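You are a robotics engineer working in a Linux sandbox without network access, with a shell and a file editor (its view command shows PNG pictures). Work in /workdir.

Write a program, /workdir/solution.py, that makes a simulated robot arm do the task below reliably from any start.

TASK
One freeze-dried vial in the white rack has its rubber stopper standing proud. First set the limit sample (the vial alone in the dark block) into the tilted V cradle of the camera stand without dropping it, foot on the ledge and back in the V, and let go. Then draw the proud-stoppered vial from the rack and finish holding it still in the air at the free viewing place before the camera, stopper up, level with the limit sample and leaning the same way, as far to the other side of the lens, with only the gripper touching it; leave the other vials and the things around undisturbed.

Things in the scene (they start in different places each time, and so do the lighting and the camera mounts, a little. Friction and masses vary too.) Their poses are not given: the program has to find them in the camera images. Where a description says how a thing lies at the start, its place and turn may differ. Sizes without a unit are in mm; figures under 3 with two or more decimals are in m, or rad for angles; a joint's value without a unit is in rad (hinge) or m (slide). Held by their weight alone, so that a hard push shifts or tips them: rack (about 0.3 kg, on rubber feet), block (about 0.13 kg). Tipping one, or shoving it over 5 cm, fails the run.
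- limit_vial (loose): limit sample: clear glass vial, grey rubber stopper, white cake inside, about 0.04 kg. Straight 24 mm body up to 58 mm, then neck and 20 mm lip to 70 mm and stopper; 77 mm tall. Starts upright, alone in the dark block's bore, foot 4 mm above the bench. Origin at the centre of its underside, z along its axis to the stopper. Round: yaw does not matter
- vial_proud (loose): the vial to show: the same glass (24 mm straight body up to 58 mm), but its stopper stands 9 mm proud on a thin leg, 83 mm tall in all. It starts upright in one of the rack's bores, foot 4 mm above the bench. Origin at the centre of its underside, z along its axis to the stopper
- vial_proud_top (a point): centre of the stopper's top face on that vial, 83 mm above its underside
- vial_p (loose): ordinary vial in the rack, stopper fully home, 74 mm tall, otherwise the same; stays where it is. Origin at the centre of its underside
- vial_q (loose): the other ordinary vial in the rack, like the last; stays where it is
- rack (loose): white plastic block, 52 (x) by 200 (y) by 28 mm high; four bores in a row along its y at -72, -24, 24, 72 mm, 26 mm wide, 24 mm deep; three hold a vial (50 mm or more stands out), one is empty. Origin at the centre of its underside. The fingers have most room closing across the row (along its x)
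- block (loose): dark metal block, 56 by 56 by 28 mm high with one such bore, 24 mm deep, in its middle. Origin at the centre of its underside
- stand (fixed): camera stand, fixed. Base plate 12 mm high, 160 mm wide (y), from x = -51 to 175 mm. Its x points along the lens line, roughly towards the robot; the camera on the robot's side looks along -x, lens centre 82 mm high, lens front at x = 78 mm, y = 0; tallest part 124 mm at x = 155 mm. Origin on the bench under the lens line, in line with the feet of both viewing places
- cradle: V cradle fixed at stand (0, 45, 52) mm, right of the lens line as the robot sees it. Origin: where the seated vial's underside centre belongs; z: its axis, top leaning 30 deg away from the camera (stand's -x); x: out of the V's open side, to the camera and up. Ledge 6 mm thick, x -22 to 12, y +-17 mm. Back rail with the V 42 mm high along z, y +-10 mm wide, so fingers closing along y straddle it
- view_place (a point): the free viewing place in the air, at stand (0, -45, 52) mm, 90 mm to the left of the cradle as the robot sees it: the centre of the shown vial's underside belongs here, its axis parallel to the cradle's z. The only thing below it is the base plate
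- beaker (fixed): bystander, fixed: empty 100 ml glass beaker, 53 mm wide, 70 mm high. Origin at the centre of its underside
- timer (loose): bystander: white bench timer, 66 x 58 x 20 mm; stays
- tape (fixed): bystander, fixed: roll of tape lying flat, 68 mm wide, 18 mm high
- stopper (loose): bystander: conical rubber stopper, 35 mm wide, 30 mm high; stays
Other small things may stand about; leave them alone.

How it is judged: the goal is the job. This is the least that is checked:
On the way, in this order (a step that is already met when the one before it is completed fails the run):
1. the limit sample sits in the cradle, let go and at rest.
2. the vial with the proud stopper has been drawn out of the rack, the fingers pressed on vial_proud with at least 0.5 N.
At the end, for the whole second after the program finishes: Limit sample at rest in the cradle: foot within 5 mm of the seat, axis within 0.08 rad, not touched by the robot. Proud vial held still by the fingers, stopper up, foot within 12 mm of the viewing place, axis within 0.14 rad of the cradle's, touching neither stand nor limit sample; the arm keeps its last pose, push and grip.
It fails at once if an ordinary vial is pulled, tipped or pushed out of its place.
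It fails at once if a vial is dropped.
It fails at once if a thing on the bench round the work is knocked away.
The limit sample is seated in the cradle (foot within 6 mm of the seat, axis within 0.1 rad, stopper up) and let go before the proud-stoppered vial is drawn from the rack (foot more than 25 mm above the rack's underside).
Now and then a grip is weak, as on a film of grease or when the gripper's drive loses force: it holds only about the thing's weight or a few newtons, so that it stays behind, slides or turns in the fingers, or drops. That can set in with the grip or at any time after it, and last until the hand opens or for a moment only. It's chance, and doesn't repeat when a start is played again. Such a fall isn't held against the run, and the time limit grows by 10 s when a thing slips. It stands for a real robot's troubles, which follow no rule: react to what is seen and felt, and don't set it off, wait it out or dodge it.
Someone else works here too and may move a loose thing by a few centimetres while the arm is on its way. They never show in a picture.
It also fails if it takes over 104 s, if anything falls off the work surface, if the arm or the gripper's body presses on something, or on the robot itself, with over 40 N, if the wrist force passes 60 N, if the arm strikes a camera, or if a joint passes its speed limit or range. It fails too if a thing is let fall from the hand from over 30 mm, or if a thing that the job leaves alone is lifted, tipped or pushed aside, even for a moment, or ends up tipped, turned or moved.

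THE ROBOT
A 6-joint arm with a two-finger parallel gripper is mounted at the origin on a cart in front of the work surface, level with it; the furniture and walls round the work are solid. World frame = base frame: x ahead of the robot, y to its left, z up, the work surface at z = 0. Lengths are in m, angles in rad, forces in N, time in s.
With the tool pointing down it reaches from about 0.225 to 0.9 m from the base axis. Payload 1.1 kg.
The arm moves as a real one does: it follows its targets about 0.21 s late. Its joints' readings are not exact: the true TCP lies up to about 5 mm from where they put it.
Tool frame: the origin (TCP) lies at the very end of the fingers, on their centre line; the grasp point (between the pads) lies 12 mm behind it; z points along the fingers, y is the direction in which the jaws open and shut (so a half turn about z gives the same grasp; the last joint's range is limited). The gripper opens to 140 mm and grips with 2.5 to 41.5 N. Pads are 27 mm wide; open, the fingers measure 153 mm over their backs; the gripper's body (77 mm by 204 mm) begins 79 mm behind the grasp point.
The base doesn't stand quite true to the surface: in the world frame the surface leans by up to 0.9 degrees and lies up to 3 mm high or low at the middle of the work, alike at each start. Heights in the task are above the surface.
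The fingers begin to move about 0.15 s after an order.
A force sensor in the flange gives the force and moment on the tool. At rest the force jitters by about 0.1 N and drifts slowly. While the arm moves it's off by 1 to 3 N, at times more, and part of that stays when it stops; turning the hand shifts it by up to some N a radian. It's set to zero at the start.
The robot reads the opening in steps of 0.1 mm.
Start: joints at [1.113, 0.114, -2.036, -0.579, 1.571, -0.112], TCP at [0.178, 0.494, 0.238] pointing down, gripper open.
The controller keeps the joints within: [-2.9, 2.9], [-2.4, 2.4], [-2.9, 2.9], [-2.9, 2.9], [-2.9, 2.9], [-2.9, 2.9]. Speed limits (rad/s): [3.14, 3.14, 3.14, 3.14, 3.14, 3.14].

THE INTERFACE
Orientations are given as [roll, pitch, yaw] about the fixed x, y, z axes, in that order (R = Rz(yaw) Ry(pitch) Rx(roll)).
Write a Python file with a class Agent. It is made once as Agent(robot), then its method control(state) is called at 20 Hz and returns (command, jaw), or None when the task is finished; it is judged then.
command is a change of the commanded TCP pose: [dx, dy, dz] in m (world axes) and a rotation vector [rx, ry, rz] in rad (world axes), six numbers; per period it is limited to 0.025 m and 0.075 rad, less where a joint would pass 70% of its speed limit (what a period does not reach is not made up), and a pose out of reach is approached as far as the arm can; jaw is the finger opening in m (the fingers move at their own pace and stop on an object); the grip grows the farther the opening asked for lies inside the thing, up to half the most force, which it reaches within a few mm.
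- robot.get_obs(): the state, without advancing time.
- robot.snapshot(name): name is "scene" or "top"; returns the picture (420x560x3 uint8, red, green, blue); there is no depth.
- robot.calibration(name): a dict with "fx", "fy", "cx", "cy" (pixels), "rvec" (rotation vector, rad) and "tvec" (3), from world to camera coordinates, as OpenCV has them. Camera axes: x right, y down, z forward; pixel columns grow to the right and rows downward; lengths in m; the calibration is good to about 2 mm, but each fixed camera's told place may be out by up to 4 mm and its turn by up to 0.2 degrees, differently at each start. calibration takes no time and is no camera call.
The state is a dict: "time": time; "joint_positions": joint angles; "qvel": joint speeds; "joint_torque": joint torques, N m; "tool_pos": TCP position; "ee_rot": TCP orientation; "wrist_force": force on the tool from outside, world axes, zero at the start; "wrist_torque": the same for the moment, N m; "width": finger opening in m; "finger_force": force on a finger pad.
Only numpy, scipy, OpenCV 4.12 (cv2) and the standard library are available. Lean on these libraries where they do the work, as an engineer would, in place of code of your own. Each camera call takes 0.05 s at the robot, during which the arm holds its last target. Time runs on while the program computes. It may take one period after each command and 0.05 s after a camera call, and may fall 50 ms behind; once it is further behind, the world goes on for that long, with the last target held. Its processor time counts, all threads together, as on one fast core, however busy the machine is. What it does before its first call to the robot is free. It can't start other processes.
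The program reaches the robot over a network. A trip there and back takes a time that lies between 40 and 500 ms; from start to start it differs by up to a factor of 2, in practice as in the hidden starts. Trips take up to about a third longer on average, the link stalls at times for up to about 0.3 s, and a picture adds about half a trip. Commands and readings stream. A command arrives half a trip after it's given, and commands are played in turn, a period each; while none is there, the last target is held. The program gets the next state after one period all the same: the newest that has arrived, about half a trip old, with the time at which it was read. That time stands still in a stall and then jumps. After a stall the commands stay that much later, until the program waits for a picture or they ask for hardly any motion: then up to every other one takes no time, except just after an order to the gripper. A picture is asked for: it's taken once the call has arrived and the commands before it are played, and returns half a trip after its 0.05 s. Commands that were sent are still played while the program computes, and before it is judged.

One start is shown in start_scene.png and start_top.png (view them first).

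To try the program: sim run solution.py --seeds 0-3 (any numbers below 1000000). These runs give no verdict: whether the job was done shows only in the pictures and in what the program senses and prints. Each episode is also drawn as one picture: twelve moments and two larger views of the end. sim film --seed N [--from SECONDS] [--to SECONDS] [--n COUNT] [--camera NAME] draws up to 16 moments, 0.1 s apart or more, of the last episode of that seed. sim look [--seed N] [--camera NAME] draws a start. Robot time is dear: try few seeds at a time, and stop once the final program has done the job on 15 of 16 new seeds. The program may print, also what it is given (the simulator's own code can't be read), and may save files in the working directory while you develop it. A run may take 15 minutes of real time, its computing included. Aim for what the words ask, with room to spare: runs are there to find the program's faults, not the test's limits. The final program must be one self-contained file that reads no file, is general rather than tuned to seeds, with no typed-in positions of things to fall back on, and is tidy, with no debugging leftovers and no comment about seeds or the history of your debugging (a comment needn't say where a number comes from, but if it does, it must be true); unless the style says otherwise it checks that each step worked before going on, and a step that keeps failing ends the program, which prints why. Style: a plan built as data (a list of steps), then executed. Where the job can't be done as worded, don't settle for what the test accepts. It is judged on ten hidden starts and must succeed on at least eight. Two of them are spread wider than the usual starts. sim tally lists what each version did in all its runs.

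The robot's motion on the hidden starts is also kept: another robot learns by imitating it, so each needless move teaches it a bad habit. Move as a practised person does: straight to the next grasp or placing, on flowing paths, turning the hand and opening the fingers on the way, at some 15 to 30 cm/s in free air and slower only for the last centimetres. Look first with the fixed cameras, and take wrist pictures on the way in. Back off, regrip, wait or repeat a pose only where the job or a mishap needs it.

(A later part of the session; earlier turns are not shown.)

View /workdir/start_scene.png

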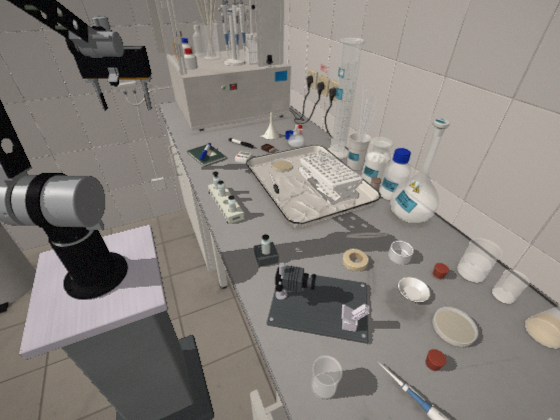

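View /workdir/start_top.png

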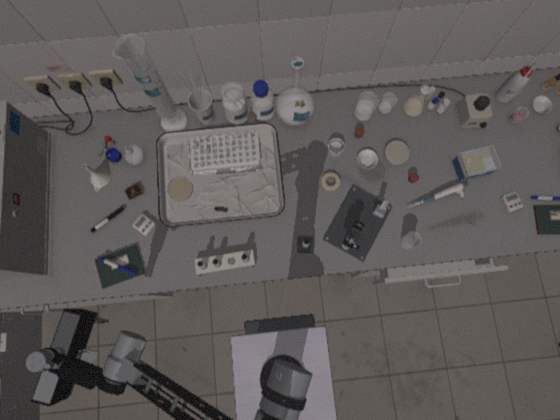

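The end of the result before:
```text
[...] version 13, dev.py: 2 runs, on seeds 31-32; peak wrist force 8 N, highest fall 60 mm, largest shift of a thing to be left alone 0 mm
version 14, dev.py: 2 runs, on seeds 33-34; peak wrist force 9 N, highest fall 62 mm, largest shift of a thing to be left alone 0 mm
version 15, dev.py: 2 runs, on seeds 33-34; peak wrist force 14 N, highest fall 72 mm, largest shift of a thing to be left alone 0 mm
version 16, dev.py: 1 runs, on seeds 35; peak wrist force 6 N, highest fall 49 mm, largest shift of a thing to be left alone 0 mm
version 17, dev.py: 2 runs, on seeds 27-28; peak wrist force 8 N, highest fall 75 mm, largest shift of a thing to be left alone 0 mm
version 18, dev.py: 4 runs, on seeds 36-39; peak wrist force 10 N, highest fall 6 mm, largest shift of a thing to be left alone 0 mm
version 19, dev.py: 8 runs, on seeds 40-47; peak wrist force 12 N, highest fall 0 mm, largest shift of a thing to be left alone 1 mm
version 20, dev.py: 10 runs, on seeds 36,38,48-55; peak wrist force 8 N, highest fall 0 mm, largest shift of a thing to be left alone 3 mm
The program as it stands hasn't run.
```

```bash
cd /workdir && cat > wk.py <<'E'
import pickle,glob,os,numpy as np
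fs=sorted(glob.glob('r/*.pkl'),key=os.path.getmtime)[-30:]
for f in fs:
    log,pics,out=pickle.load(open(f,'rb'))
    lows=[(st['time'],n,st['finger_force'],st['width']) for n,st,t,j in log if n in('carry','inspect','seat','present') and st['finger_force']<12]
    print(f,len(log),len(lows),[o for o in out if ' s, ' in o or 'INJ' in o][:3], lows[:1])
E
python3 wk.py; cat lg.py
```

```text
r/07979.pkl 455 0 [] []
r/83374.pkl 454 7 [] [(7.275, 'carry', 5.742447450757027, 0.02376)]
r/02700.pkl 483 0 [] []
r/02050.pkl 582 21 ['26.5 s, carry proud: the vial has slid down to its neck', '26.7 s, carry proud: the fingers are empty'] [(25.6333, 'carry', 8.701309114694595, 0.02376)]
r/70905.pkl 464 0 [] []
r/69968.pkl 498 2 [] [(26.6917, 'carry', 6.517885699868202, 0.02376)]
r/46969.pkl 472 0 [] []
r/13809.pkl 458 0 [] []
r/45751.pkl 560 21 ['23.7 s, carry proud: the vial has slid down to its neck', '24.0 s, carry proud: the fingers are empty'] [(22.95, 'carry', 4.8860914260149, 0.02376)]
r/09673.pkl 469 0 [] []
from sp import *
np.set_printoptions(precision=1,suppress=True,linewidth=200)
log,pics,out=pickle.load(open('r/%s.pkl'%sys.argv[1],'rb'));cr=Pose(*pics[2]['stand']).offset(0,45,52).turned(about_y(-LEAN))
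for t,st,tg,j in log[::int(sys.argv[4])]:
    if float(sys.argv[2])<st['time']<float(sys.argv[3]): print(t,'%.2f'%st['time'],cr.deviation(Pose(*tg))[0],cr.deviation(hand(st))[0],st['wrist_force']@cr.rot,'%.1f %.1f'%(st['width']*1e3,st['finger_force']))
```

```bash
cd /workdir && cat > wk2.py <<'E'
import pickle,sys,numpy as np
np.set_printoptions(precision=1,suppress=True,linewidth=200)
for k,a,b in [('83374',6.3,8.6),('69968',26.0,27.5),('02050',24.9,27),('45751',22.2,24.2)]:
    log,pics,out=pickle.load(open('r/%s.pkl'%k,'rb')); print(k,out)
    for n,st,t,j in log:
        if a<st['time']<b: print(n,'%.2f'%st['time'],t[0]*1e3,np.array(st['tool_pos'])*1e3,np.array(st['wrist_force']),'%.1f %.1f'%(st['width']*1e3,st['finger_force']))
E
python3 wk2.py
```

```text
83374 [' held 0.91 0.94 [-2.6 -0.  -3. ] -0.00 vs goal [ 0.2 -3.7 -3.6] F21', ' feel True 5.2', ' feel True 5.2', ' SEATED 0.90 [2.4 2.  1. ] -0.01', ' held 0.89 0.94 [-2.8 -0.  -2. ] 0.02 vs goal [-3.  -0.5 -1. ] F21', 'Done: the limit sample is seated and the proud-stoppered vial is shown.']
grasp 6.35 [456.9  58.1  41.7] [457.2  58.4  44.6] [ 0.  -0.2  1.1] 63.9 0.0
grasp 6.39 [456.9  58.1  41.7] [457.3  58.5  44.1] [0.2 0.2 0.4] 63.9 0.0
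grasp 6.45 [456.9  58.1  41.7] [457.4  58.6  43.6] [0.1 0.2 0.6] 63.9 0.0
grasp 6.48 [456.9  58.1  41.7] [457.5  58.6  43.5] [0.1 0.2 0.7] 61.8 0.0
grasp 6.55 [456.9  58.1  41.7] [457.6  58.7  43.3] [0.1 0.4 0.6] 55.7 0.0
grasp 6.59 [456.9  58.1  41.7] [457.6  58.7  43.2] [0.  0.4 0.8] 51.0 0.0
grasp 6.63 [456.9  58.1  41.7] [457.5  58.7  43.1] [0.1 0.5 0.9] 46.2 0.0
grasp 6.70 [456.9  58.1  41.7] [457.5  58.8  43. ] [0.2 0.5 0.6] 38.9 0.0
grasp 6.74 [456.9  58.1  41.7] [457.4  58.8  42.9] [0.3 0.3 0.4] 33.8 0.0
grasp 6.79 [456.9  58.1  41.7] [457.4  58.8  42.8] [0.2 0.3 0.5] 28.1 0.0
carry 6.84 [456.9  58.1  41.8] [457.3  58.8  42.7] [ 0.4  0.5 -0.1] 23.5 20.7
carry 6.88 [456.9  58.1  42.1] [457.3  58.8  42.7] [0.4 0.3 0.4] 23.5 20.7
carry 6.93 [456.9  58.1  43. ] [457.4  58.8  42.7] [0.  0.4 0.8] 23.5 20.7
carry 6.99 [456.9  58.1  44.6] [457.4  58.8  42.7] [0.2 0.4 0.9] 23.5 20.7
carry 7.05 [456.9  58.1  47. ] [457.4  58.8  42.6] [0.  0.4 1.2] 23.5 20.7
carry 7.10 [456.9  58.1  50.1] [457.4  58.8  42.7] [-0.1  0.4  1.4] 23.5 20.7
carry 7.14 [456.9  58.1  53.8] [457.4  58.8  42.6] [-0.2  0.4  1.4] 23.5 20.7
carry 7.20 [456.9  58.1  57.8] [457.4  58.8  42.6] [-0.2  0.4  1.6] 23.5 20.7
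carry 7.24 [456.9  58.1  62.1] [457.3  58.8  42.6] [-0.8  0.8  1.5] 23.5 15.5
carry 7.28 [456.9  58.1  67. ] [457.2  58.8  42.5] [-0.5  0.5  0.7] 23.8 5.7
carry 7.35 [456.9  58.1  72.9] [457.2  58.8  42.5] [-0.3  0.7  0.6] 23.8 3.9
carry 7.39 [456.9  57.9  79.7] [457.1  58.8  42.5] [-0.1  0.8  0.2] 23.8 3.9
carry 7.44 [457.2  57.2  87.2] [456.7  58.8  42.8] [ 0.5  0.  -0.1] 23.8 3.8
carry 7.49 [457.8  55.2  94.6] [456.3  58.8  43.8] [ 1.  -0.1 -0.4] 23.8 3.8
carry 7.55 [458.9  51.6 101. ] [455.9  58.8  45.8] [-0.3  0.4 -0.8] 23.3 20.8
carry 7.60 [460.8  45.9 105.9] [455.7  58.8  48.3] [-0.5  0.  -1.6] 23.3 20.7
carry 7.64 [463.2  38.3 109.1] [455.9  58.8  51. ] [ 0.1  0.5 -1.1] 23.3 20.7
carry 7.69 [466.1  29.2 111.1] [456.3  58.8  54.7] [-0.7  0.1 -0.1] 23.3 20.7
carry 7.75 [469.2  19.2 112.2] [456.6  58.8  59.6] [-0.2  0.2 -0.3] 23.3 20.7
carry 7.79 [472.5   9.  113.1] [456.8  58.8  63.5] [ 0.6  0.3 -0.2] 23.3 20.7
carry 7.84 [475.8  -1.4 114. ] [456.8  58.8  68.7] [ 0.1  0.8 -1.4] 23.3 20.7
carry 7.90 [479.1 -11.7 114.8] [456.9  58.8  75.5] [-1.3  0.6 -1.3] 23.3 20.7
carry 7.94 [482.3 -22.  115.6] [457.2  58.4  80.8] [-0.5  1.  -1. ] 23.3 20.8
carry 8.00 [485.6 -32.3 116.5] [458.   56.7  88.5] [-0.1  0.8 -0.7] 23.3 20.7
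carry 8.04 [488.9 -42.6 117.3] [458.9  54.4  93.6] [-0.9  1.6 -0.5] 23.3 20.7
carry 8.09 [492.2 -52.9 118.2] [460.5  50.3  99.2] [-1.1  0.6 -0.5] 23.3 20.7
carry 8.14 [495.5 -63.2 119. ] [462.5  44.7 103.7] [-0.8  0.4  0.6] 23.3 20.7
carry 8.18 [498.7 -73.6 119.8] [464.4  39.  106.6] [ 0.2  0.4 -0.4] 23.3 20.7
carry 8.24 [502.  -83.9 120.7] [467.5  29.7 109.7] [-0.4 -0.3 -0.3] 23.3 20.7
carry 8.29 [505.3 -94.2 121.5] [470.3  20.9 111.6] [-0.3  0.1  0.9] 23.3 20.7
carry 8.34 [ 508.6 -104.5  122.4] [473.4  11.5 113.4] [-0.9  0.6  1.7] 23.3 20.7
carry 8.39 [ 511.9 -114.8  123.2] [476.6   1.8 114.9] [-0.7 -0.1  0.3] 23.3 20.7
carry 8.44 [ 515.1 -125.1  124.1] [479.8  -8.1 116.1] [0.  0.8 0.4] 23.3 20.7
carry 8.49 [ 518.4 -135.4  124.9] [483.1 -18.2 117.1] [-1.1 -0.1 -0.5] 23.3 20.7
carry 8.55 [ 521.7 -145.8  125.7] [486.9 -30.  118.2] [0.3 1.8 0.5] 23.3 20.7
69968 [' held 0.89 0.92 [1.9 1.  0.1] -0.04 vs goal [ 1.5 -3.6  1.1] F21', ' feel True 5.3', ' feel True 5.9', ' SEATED 0.84 [-1. -2.  0.] -0.02', ' held 0.87 0.93 [-3.5  0.  -8. ] 0.01 vs goal [-2.4 -3.4 -7.7] F21', ' held 0.85 0.93 [ 1.6 -0.   3. ] 0.03 vs goal [2.2 1.5 3.5] F21', 'Done: the limit sample is seated and the proud-stoppered vial is shown.']
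carry 26.04 [393.8 367.2 116.3] [393.1 367.6  38.2] [-1.5 -0.7 -0.7] 23.6 20.5
carry 26.10 [394.2 365.8 125.2] [393.1 367.6  42. ] [-1.2 -0.9 -0.7] 23.6 20.5
carry 26.15 [395.2 362.7 132.6] [393.2 367.7  45.7] [-1.3 -1.3 -0.6] 23.6 20.5
carry 26.19 [397.  357.3 138. ] [393.2 367.7  49.3] [-1.3 -1.3 -0.1] 23.6 20.5
carry 26.25 [399.6 349.3 141.3] [393.3 367.8  54.9] [-1.2 -2.3 -0.4] 23.6 20.5
carry 26.29 [403.  339.1 142.7] [393.4 367.8  59.5] [-2.  -2.5 -0. ] 23.6 20.5
carry 26.33 [406.8 327.3 142.8] [393.5 367.9  64.7] [-1.3 -2.  -0.4] 23.6 20.5
carry 26.40 [410.9 314.7 142.2] [393.6 368.   74.2] [-1.8 -2.4 -0.4] 23.6 20.5
carry 26.44 [415.1 301.9 141.4] [393.6 368.   80.9] [-1.1 -2.3 -0.6] 23.6 20.5
carry 26.44 [419.3 289.1 140.6] [393.6 368.   80.9] [-1.1 -2.3 -0.6] 23.6 20.5
carry 26.55 [423.5 276.3 139.8] [393.8 368.1 100.2] [-2.3 -2.2  0.5] 23.6 20.5
carry 26.59 [427.7 263.5 139.1] [393.9 368.  107.8] [-2.3 -1.8  0. ] 23.6 20.5
carry 26.65 [431.9 250.6 138.3] [394.3 366.7 117.9] [-1.7 -2.1 -0.3] 23.6 20.5
carry 26.69 [436.1 237.8 137.5] [395.1 364.6 124.4] [-1.7 -1.8 -0.3] 23.8 6.5
carry 26.74 [440.3 225.  136.7] [396.4 361.2 130.8] [-2.3 -2.8  0.5] 23.9 2.8
carry 26.80 [444.5 212.2 135.9] [397.9 356.9 136.1] [-2.1 -2.2  1.1] 23.5 20.8
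carry 26.85 [448.7 199.4 135.2] [399.5 351.5 139. ] [-2.  -1.3  0.5] 23.5 20.7
carry 26.89 [452.9 186.6 134.4] [401.8 345.7 140.8] [-1.3 -1.   0.9] 23.5 20.7
carry 26.94 [457.1 173.8 133.6] [405.2 337.  142.1] [-0.8 -0.9 -0.1] 23.5 20.7
carry 26.99 [461.3 161.  132.8] [408.7 326.8 142.5] [-1.6 -0.8  1.5] 23.5 20.7
carry 27.04 [465.5 148.2 132. ] [412.4 315.6 142.4] [-0.5 -2.8  0.3] 23.5 20.7
carry 27.10 [469.7 135.4 131.3] [417.  301.8 142. ] [-1.5 -0.6  0.4] 23.5 20.7
carry 27.15 [473.9 122.6 130.5] [421.1 289.6 141.6] [-1.2 -0.4  0.6] 23.5 20.7
carry 27.20 [478.1 109.8 129.7] [425.2 277.2 140.9] [-0.8 -1.5  0.1] 23.5 20.7
carry 27.24 [482.3  97.  128.9] [428.7 266.7 140.4] [-1.6 -0.3  0.6] 23.5 20.7
carry 27.29 [486.5  84.1 128.1] [432.7 254.  139.5] [-1.3  0.9 -0.7] 23.5 20.7
carry 27.35 [490.6  71.3 127.4] [437.  238.9 138.2] [-1.5 -0.3 -0.8] 23.5 20.7
carry 27.38 [494.8  58.5 126.6] [438.9 232.5 137.6] [-1.1  1.2 -0.2] 23.5 20.7
carry 27.45 [499.   45.7 125.8] [445.  213.3 136.7] [-0.9 -0.1 -0.1] 23.5 20.7
carry 27.49 [503.2  32.9 125. ] [448.7 202.7 136.4] [-1.6  0.4  0.8] 23.5 20.7
02050 [' held 0.88 0.94 [-3.1  1.   0. ] 0.01 vs goal [-1.5 -5.   0. ] F21', ' feel True 5.5', ' feel True 4.9', ' SEATED 0.81 [1.4 0.  0. ] -0.01', '26.5 s, carry proud: the vial has slid down to its neck', '26.7 s, carry proud: the fingers are empty', ' held 0.87 0.94 [-3.7  0.  -2. ] 0.02 vs goal [-2.8 -0.6 -1.7] F20', 'Done: the limit sample is seated and the proud-stoppered vial is shown.']
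grasp 24.94 [377.8 257.6  35.3] [378.1 258.3  39.2] [-0.1  1.  -0.2] 63.9 0.0
grasp 24.99 [377.8 257.6  35.3] [378.2 258.3  38.2] [0.4 0.5 0.2] 63.9 0.0
grasp 25.04 [377.8 257.6  35.3] [378.3 258.4  37.6] [0.3 0.7 0.3] 63.6 0.0
grasp 25.09 [377.8 257.6  35.3] [378.4 258.4  37.2] [0.3 0.9 0. ] 60.0 0.0
grasp 25.13 [377.8 257.6  35.3] [378.5 258.5  37.1] [0.3 0.8 0. ] 55.7 0.0
grasp 25.19 [377.8 257.6  35.3] [378.5 258.5  36.9] [ 0.4  0.9 -0. ] 49.4 0.0
grasp 25.24 [377.8 257.6  35.3] [378.5 258.5  36.8] [ 0.3  0.8 -0. ] 43.8 0.0
grasp 25.28 [377.8 257.6  35.3] [378.4 258.5  36.7] [ 0.1  0.8 -0. ] 38.9 0.0
grasp 25.33 [377.8 257.6  35.3] [378.4 258.4  36.6] [0.1 1.  0.1] 33.1 0.0
grasp 25.38 [377.8 257.6  35.3] [378.4 258.4  36.5] [0.3 1.  0.1] 27.8 0.0
carry 25.43 [377.8 257.6  35.4] [378.7 258.6  36.7] [2.3 1.4 0.8] 23.8 20.5
carry 25.49 [377.8 257.6  35.8] [378.8 258.6  36.7] [1.6 1.4 0.5] 23.6 20.4
carry 25.54 [377.8 257.6  36.6] [378.8 258.6  36.7] [1.9 1.4 0.4] 23.6 20.4
carry 25.59 [377.8 257.6  38.2] [378.8 258.6  36.6] [1.8 1.4 0.6] 23.6 20.4
carry 25.63 [377.8 257.6  40.6] [378.7 258.6  36.6] [1.2 1.8 0.2] 23.8 8.7
carry 25.69 [377.8 257.6  43.8] [378.7 258.6  36.5] [ 1.   1.5 -0.1] 24.0 1.3
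carry 25.74 [377.8 257.6  47.4] [378.6 258.5  36.4] [0.6 1.5 0. ] 24.0 0.9
carry 25.80 [377.8 257.6  51.4] [378.5 258.5  36.3] [0.8 1.7 0.2] 24.2 0.9
carry 25.85 [377.8 257.6  55.7] [378.5 258.5  36.2] [ 0.5  1.8 -0.1] 24.2 0.9
carry 25.88 [377.8 257.6  60.6] [378.4 258.5  36.2] [ 0.7  1.6 -0.1] 24.2 0.9
carry 25.95 [377.8 257.6  66.5] [378.4 258.4  36.2] [0.5 1.7 0. ] 24.2 0.9
carry 25.99 [377.8 257.6  73.5] [378.3 258.4  36.1] [0.7 1.7 0.1] 24.3 0.9
carry 26.04 [377.8 257.6  81.6] [378.  258.2  36. ] [ 0.8  1.4 -0.4] 24.5 0.9
carry 26.07 [377.8 257.6  90.7] [377.8 258.2  36.2] [ 0.8  1.6 -0.6] 24.6 0.9
carry 26.14 [377.8 257.6 100.4] [377.5 258.   37.5] [ 0.9  1.4 -0.5] 24.9 0.9
carry 26.19 [377.9 257.6 110.3] [377.3 257.9  39.3] [ 0.1  1.5 -0.1] 24.9 0.9
carry 26.24 [378.  257.2 119.9] [377.  257.7  41.6] [ 1.2  1.7 -0.5] 24.9 0.9
carry 26.29 [378.6 256.1 128.5] [376.8 257.6  44.6] [ 0.6  1.4 -0.7] 24.6 0.9
carry 26.32 [379.7 253.5 135.7] [376.8 257.6  46.9] [ 0.6  1.  -0.7] 24.5 0.9
carry 26.39 [381.7 249.2 140.8] [377.  257.7  52.2] [ 0.1  0.6 -1.2] 24.0 0.9
carry 26.43 [384.5 243.1 143.7] [377.2 257.8  56. ] [ 0.   1.5 -1.1] 23.8 0.8
carry 26.48 [384.5 243.1 143.8] [377.3 257.9  61.1] [ 0.1  1.2 -1. ] 20.2 0.7
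carry 26.54 [384.5 243.1 144.2] [377.3 257.9  68.1] [-0.6  0.8 -0.7] 19.9 0.8
carry 26.60 [384.5 243.1 145.1] [377.3 257.9  76.2] [-0.5  0.7 -0.5] 19.4 0.9
carry 26.63 [384.5 243.1 146.7] [377.3 257.9  81.4] [-0.5  1.5 -1. ] 19.0 0.1
back_off 26.69 [384.5 243.1 146.7] [377.5 258.   91.3] [-0.4  0.7 -0.2] 14.1 0.0
back_off 26.74 [384.5 243.1 146.7] [377.7 258.1 100.3] [-1.2  1.2 -1.5] 12.7 0.0
back_off 26.79 [384.5 243.1 146.7] [377.9 258.  109.4] [-0.8  0.6 -1.1] 12.2 0.0
back_off 26.84 [384.5 243.1 146.7] [378.4 257.3 118.1] [ 0.   1.5 -0.5] 12.1 0.0
back_off 26.88 [384.5 243.1 146.7] [379.2 256.  124.6] [ 0.2  1.  -0.3] 12.1 0.0
back_off 26.94 [384.5 243.1 146.7] [380.7 253.  132.3] [ 0.4 -0.1  0.8] 12.0 0.0
back_off 26.98 [384.5 243.1 146.7] [381.9 251.  136.5] [0.5 1.1 0.4] 12.0 0.0
45751 [' held 0.89 0.96 [ 0.8 -0.  -1.9] -0.04 vs goal [ 1.4 -6.4 -1.1] F21', ' feel True 6.8', ' feel True 5.9', ' SEATED 0.91 [1.1 2.  0. ] -0.00', '23.7 s, carry proud: the vial has slid down to its neck', '24.0 s, carry proud: the fingers are empty', ' held 0.82 0.96 [2.5 0.  1.1] -0.04 vs goal [4.  0.7 1.2] F21', 'Done: the limit sample is seated and the proud-stoppered vial is shown.']
grasp 22.25 [427.9 171.1  31.5] [428.5 171.9  35.1] [0.1 0.5 0.2] 63.9 0.0
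grasp 22.29 [427.9 171.1  31.5] [428.5 171.9  34.4] [0.2 0.4 0.1] 63.9 0.0
grasp 22.34 [427.9 171.1  31.5] [428.4 171.9  33.8] [ 0.3  0.4 -0.2] 63.9 0.0
grasp 22.39 [427.9 171.1  31.5] [428.4 171.9  33.3] [ 0.6  0.3 -0.2] 61.2 0.0
grasp 22.44 [427.9 171.1  31.5] [428.4 171.9  33. ] [ 0.4  0.3 -0.1] 56.4 0.0
grasp 22.48 [427.9 171.1  31.5] [428.4 171.9  32.8] [0.4 0.1 0.3] 51.8 0.0
grasp 22.54 [427.9 171.1  31.5] [428.4 171.9  32.7] [0.7 0.  0.1] 45.4 0.0
grasp 22.59 [427.9 171.1  31.5] [428.4 171.9  32.6] [0.7 0.4 0.1] 39.6 0.0
grasp 22.65 [427.9 171.1  31.5] [428.4 171.9  32.5] [0.5 0.4 0.1] 33.1 0.0
grasp 22.69 [427.9 171.1  31.5] [428.3 171.9  32.4] [ 0.4  0.3 -0. ] 28.1 0.0
carry 22.75 [427.9 171.1  31.5] [428.3 171.9  32.4] [ 0.4  0.2 -0.4] 23.6 20.6
carry 22.80 [427.9 171.1  31.9] [428.3 171.9  32.3] [0.7 0.5 0.1] 23.6 20.6
carry 22.85 [427.9 171.1  32.8] [428.3 171.9  32.3] [0.4 0.5 0.4] 23.6 20.6
carry 22.90 [427.9 171.1  34.4] [428.3 171.9  32.3] [0.3 0.3 0.5] 23.6 20.6
carry 22.95 [427.9 171.1  36.8] [428.3 171.9  32.3] [0.5 0.6 0.5] 23.8 4.9
carry 23.00 [427.9 171.1  39.9] [428.3 171.8  32.3] [0.6 0.5 0.3] 23.9 2.1
carry 23.05 [427.9 171.1  43.5] [428.3 171.8  32.3] [0.7 0.5 0.3] 23.9 1.9
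carry 23.10 [427.9 171.1  47.5] [428.2 171.9  32.3] [0.5 0.4 0.4] 23.9 1.9
carry 23.15 [427.9 171.1  51.9] [428.3 171.8  32.2] [0.4 0.6 0.3] 23.9 1.9
carry 23.20 [427.9 171.1  56.8] [428.2 171.8  32.2] [0.6 0.6 0.3] 23.9 1.9
carry 23.24 [427.9 171.1  62.6] [428.2 171.8  32.2] [0.3 0.7 0.3] 23.9 1.9
carry 23.30 [427.9 171.1  69.6] [428.2 171.8  32.4] [ 0.9  0.5 -0.4] 23.9 1.9
carry 23.35 [427.9 171.1  77.8] [427.9 171.8  32.9] [ 0.9  0.3 -0.8] 23.9 1.9
carry 23.39 [427.9 171.1  86.9] [427.7 171.7  33.8] [ 0.9  0.3 -0.7] 23.9 1.9
carry 23.45 [427.9 171.1  96.5] [427.4 171.6  35.8] [ 0.7  0.6 -0.9] 23.9 1.9
carry 23.49 [427.9 171.1 106.4] [427.1 171.6  37.9] [ 0.8  0.4 -1.1] 23.9 1.9
carry 23.54 [428.  170.8 116.1] [427.1 171.5  40.9] [ 0.4  0.3 -1.6] 23.9 1.9
carry 23.60 [428.4 169.8 125. ] [427.3 171.6  45.1] [ 0.5 -0.2 -0.6] 23.9 1.9
carry 23.65 [429.3 167.5 132.3] [427.5 171.7  49.3] [ 1.1  0.2 -0.9] 23.9 1.9
carry 23.70 [430.9 163.5 137.7] [427.7 171.7  54. ] [ 1.2  0.5 -1.3] 23.8 1.9
carry 23.74 [430.9 163.5 137.7] [427.8 171.7  58.5] [0.9 0.7 0. ] 21.9 0.3
carry 23.78 [430.9 163.5 138.1] [427.8 171.7  63.5] [ 0.7  0.2 -1.1] 19.7 1.8
carry 23.85 [430.9 163.5 139. ] [427.8 171.7  72.7] [ 0.4 -0.  -1.5] 19.3 1.9
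carry 23.89 [430.9 163.5 140.6] [427.9 171.7  79.3] [ 0.8  0.1 -1.1] 19.3 1.8
carry 23.94 [430.9 163.5 143. ] [428.1 171.8  87.9] [ 0.7  0.5 -0.8] 15.3 0.0
back_off 24.00 [430.9 163.5 143. ] [428.3 171.9  98.5] [ 0.6  1.7 -0.7] 13.0 0.0
back_off 24.04 [430.9 163.5 143. ] [428.6 171.9 106.1] [ 0.6  0.4 -1.3] 12.4 0.0
back_off 24.10 [430.9 163.5 143. ] [429.1 171.1 116.3] [-0.5  0.4 -1.1] 12.1 0.0
back_off 24.14 [430.9 163.5 143. ] [429.8 170.  122.8] [-0.4  0.8  0.1] 12.1 0.0
```

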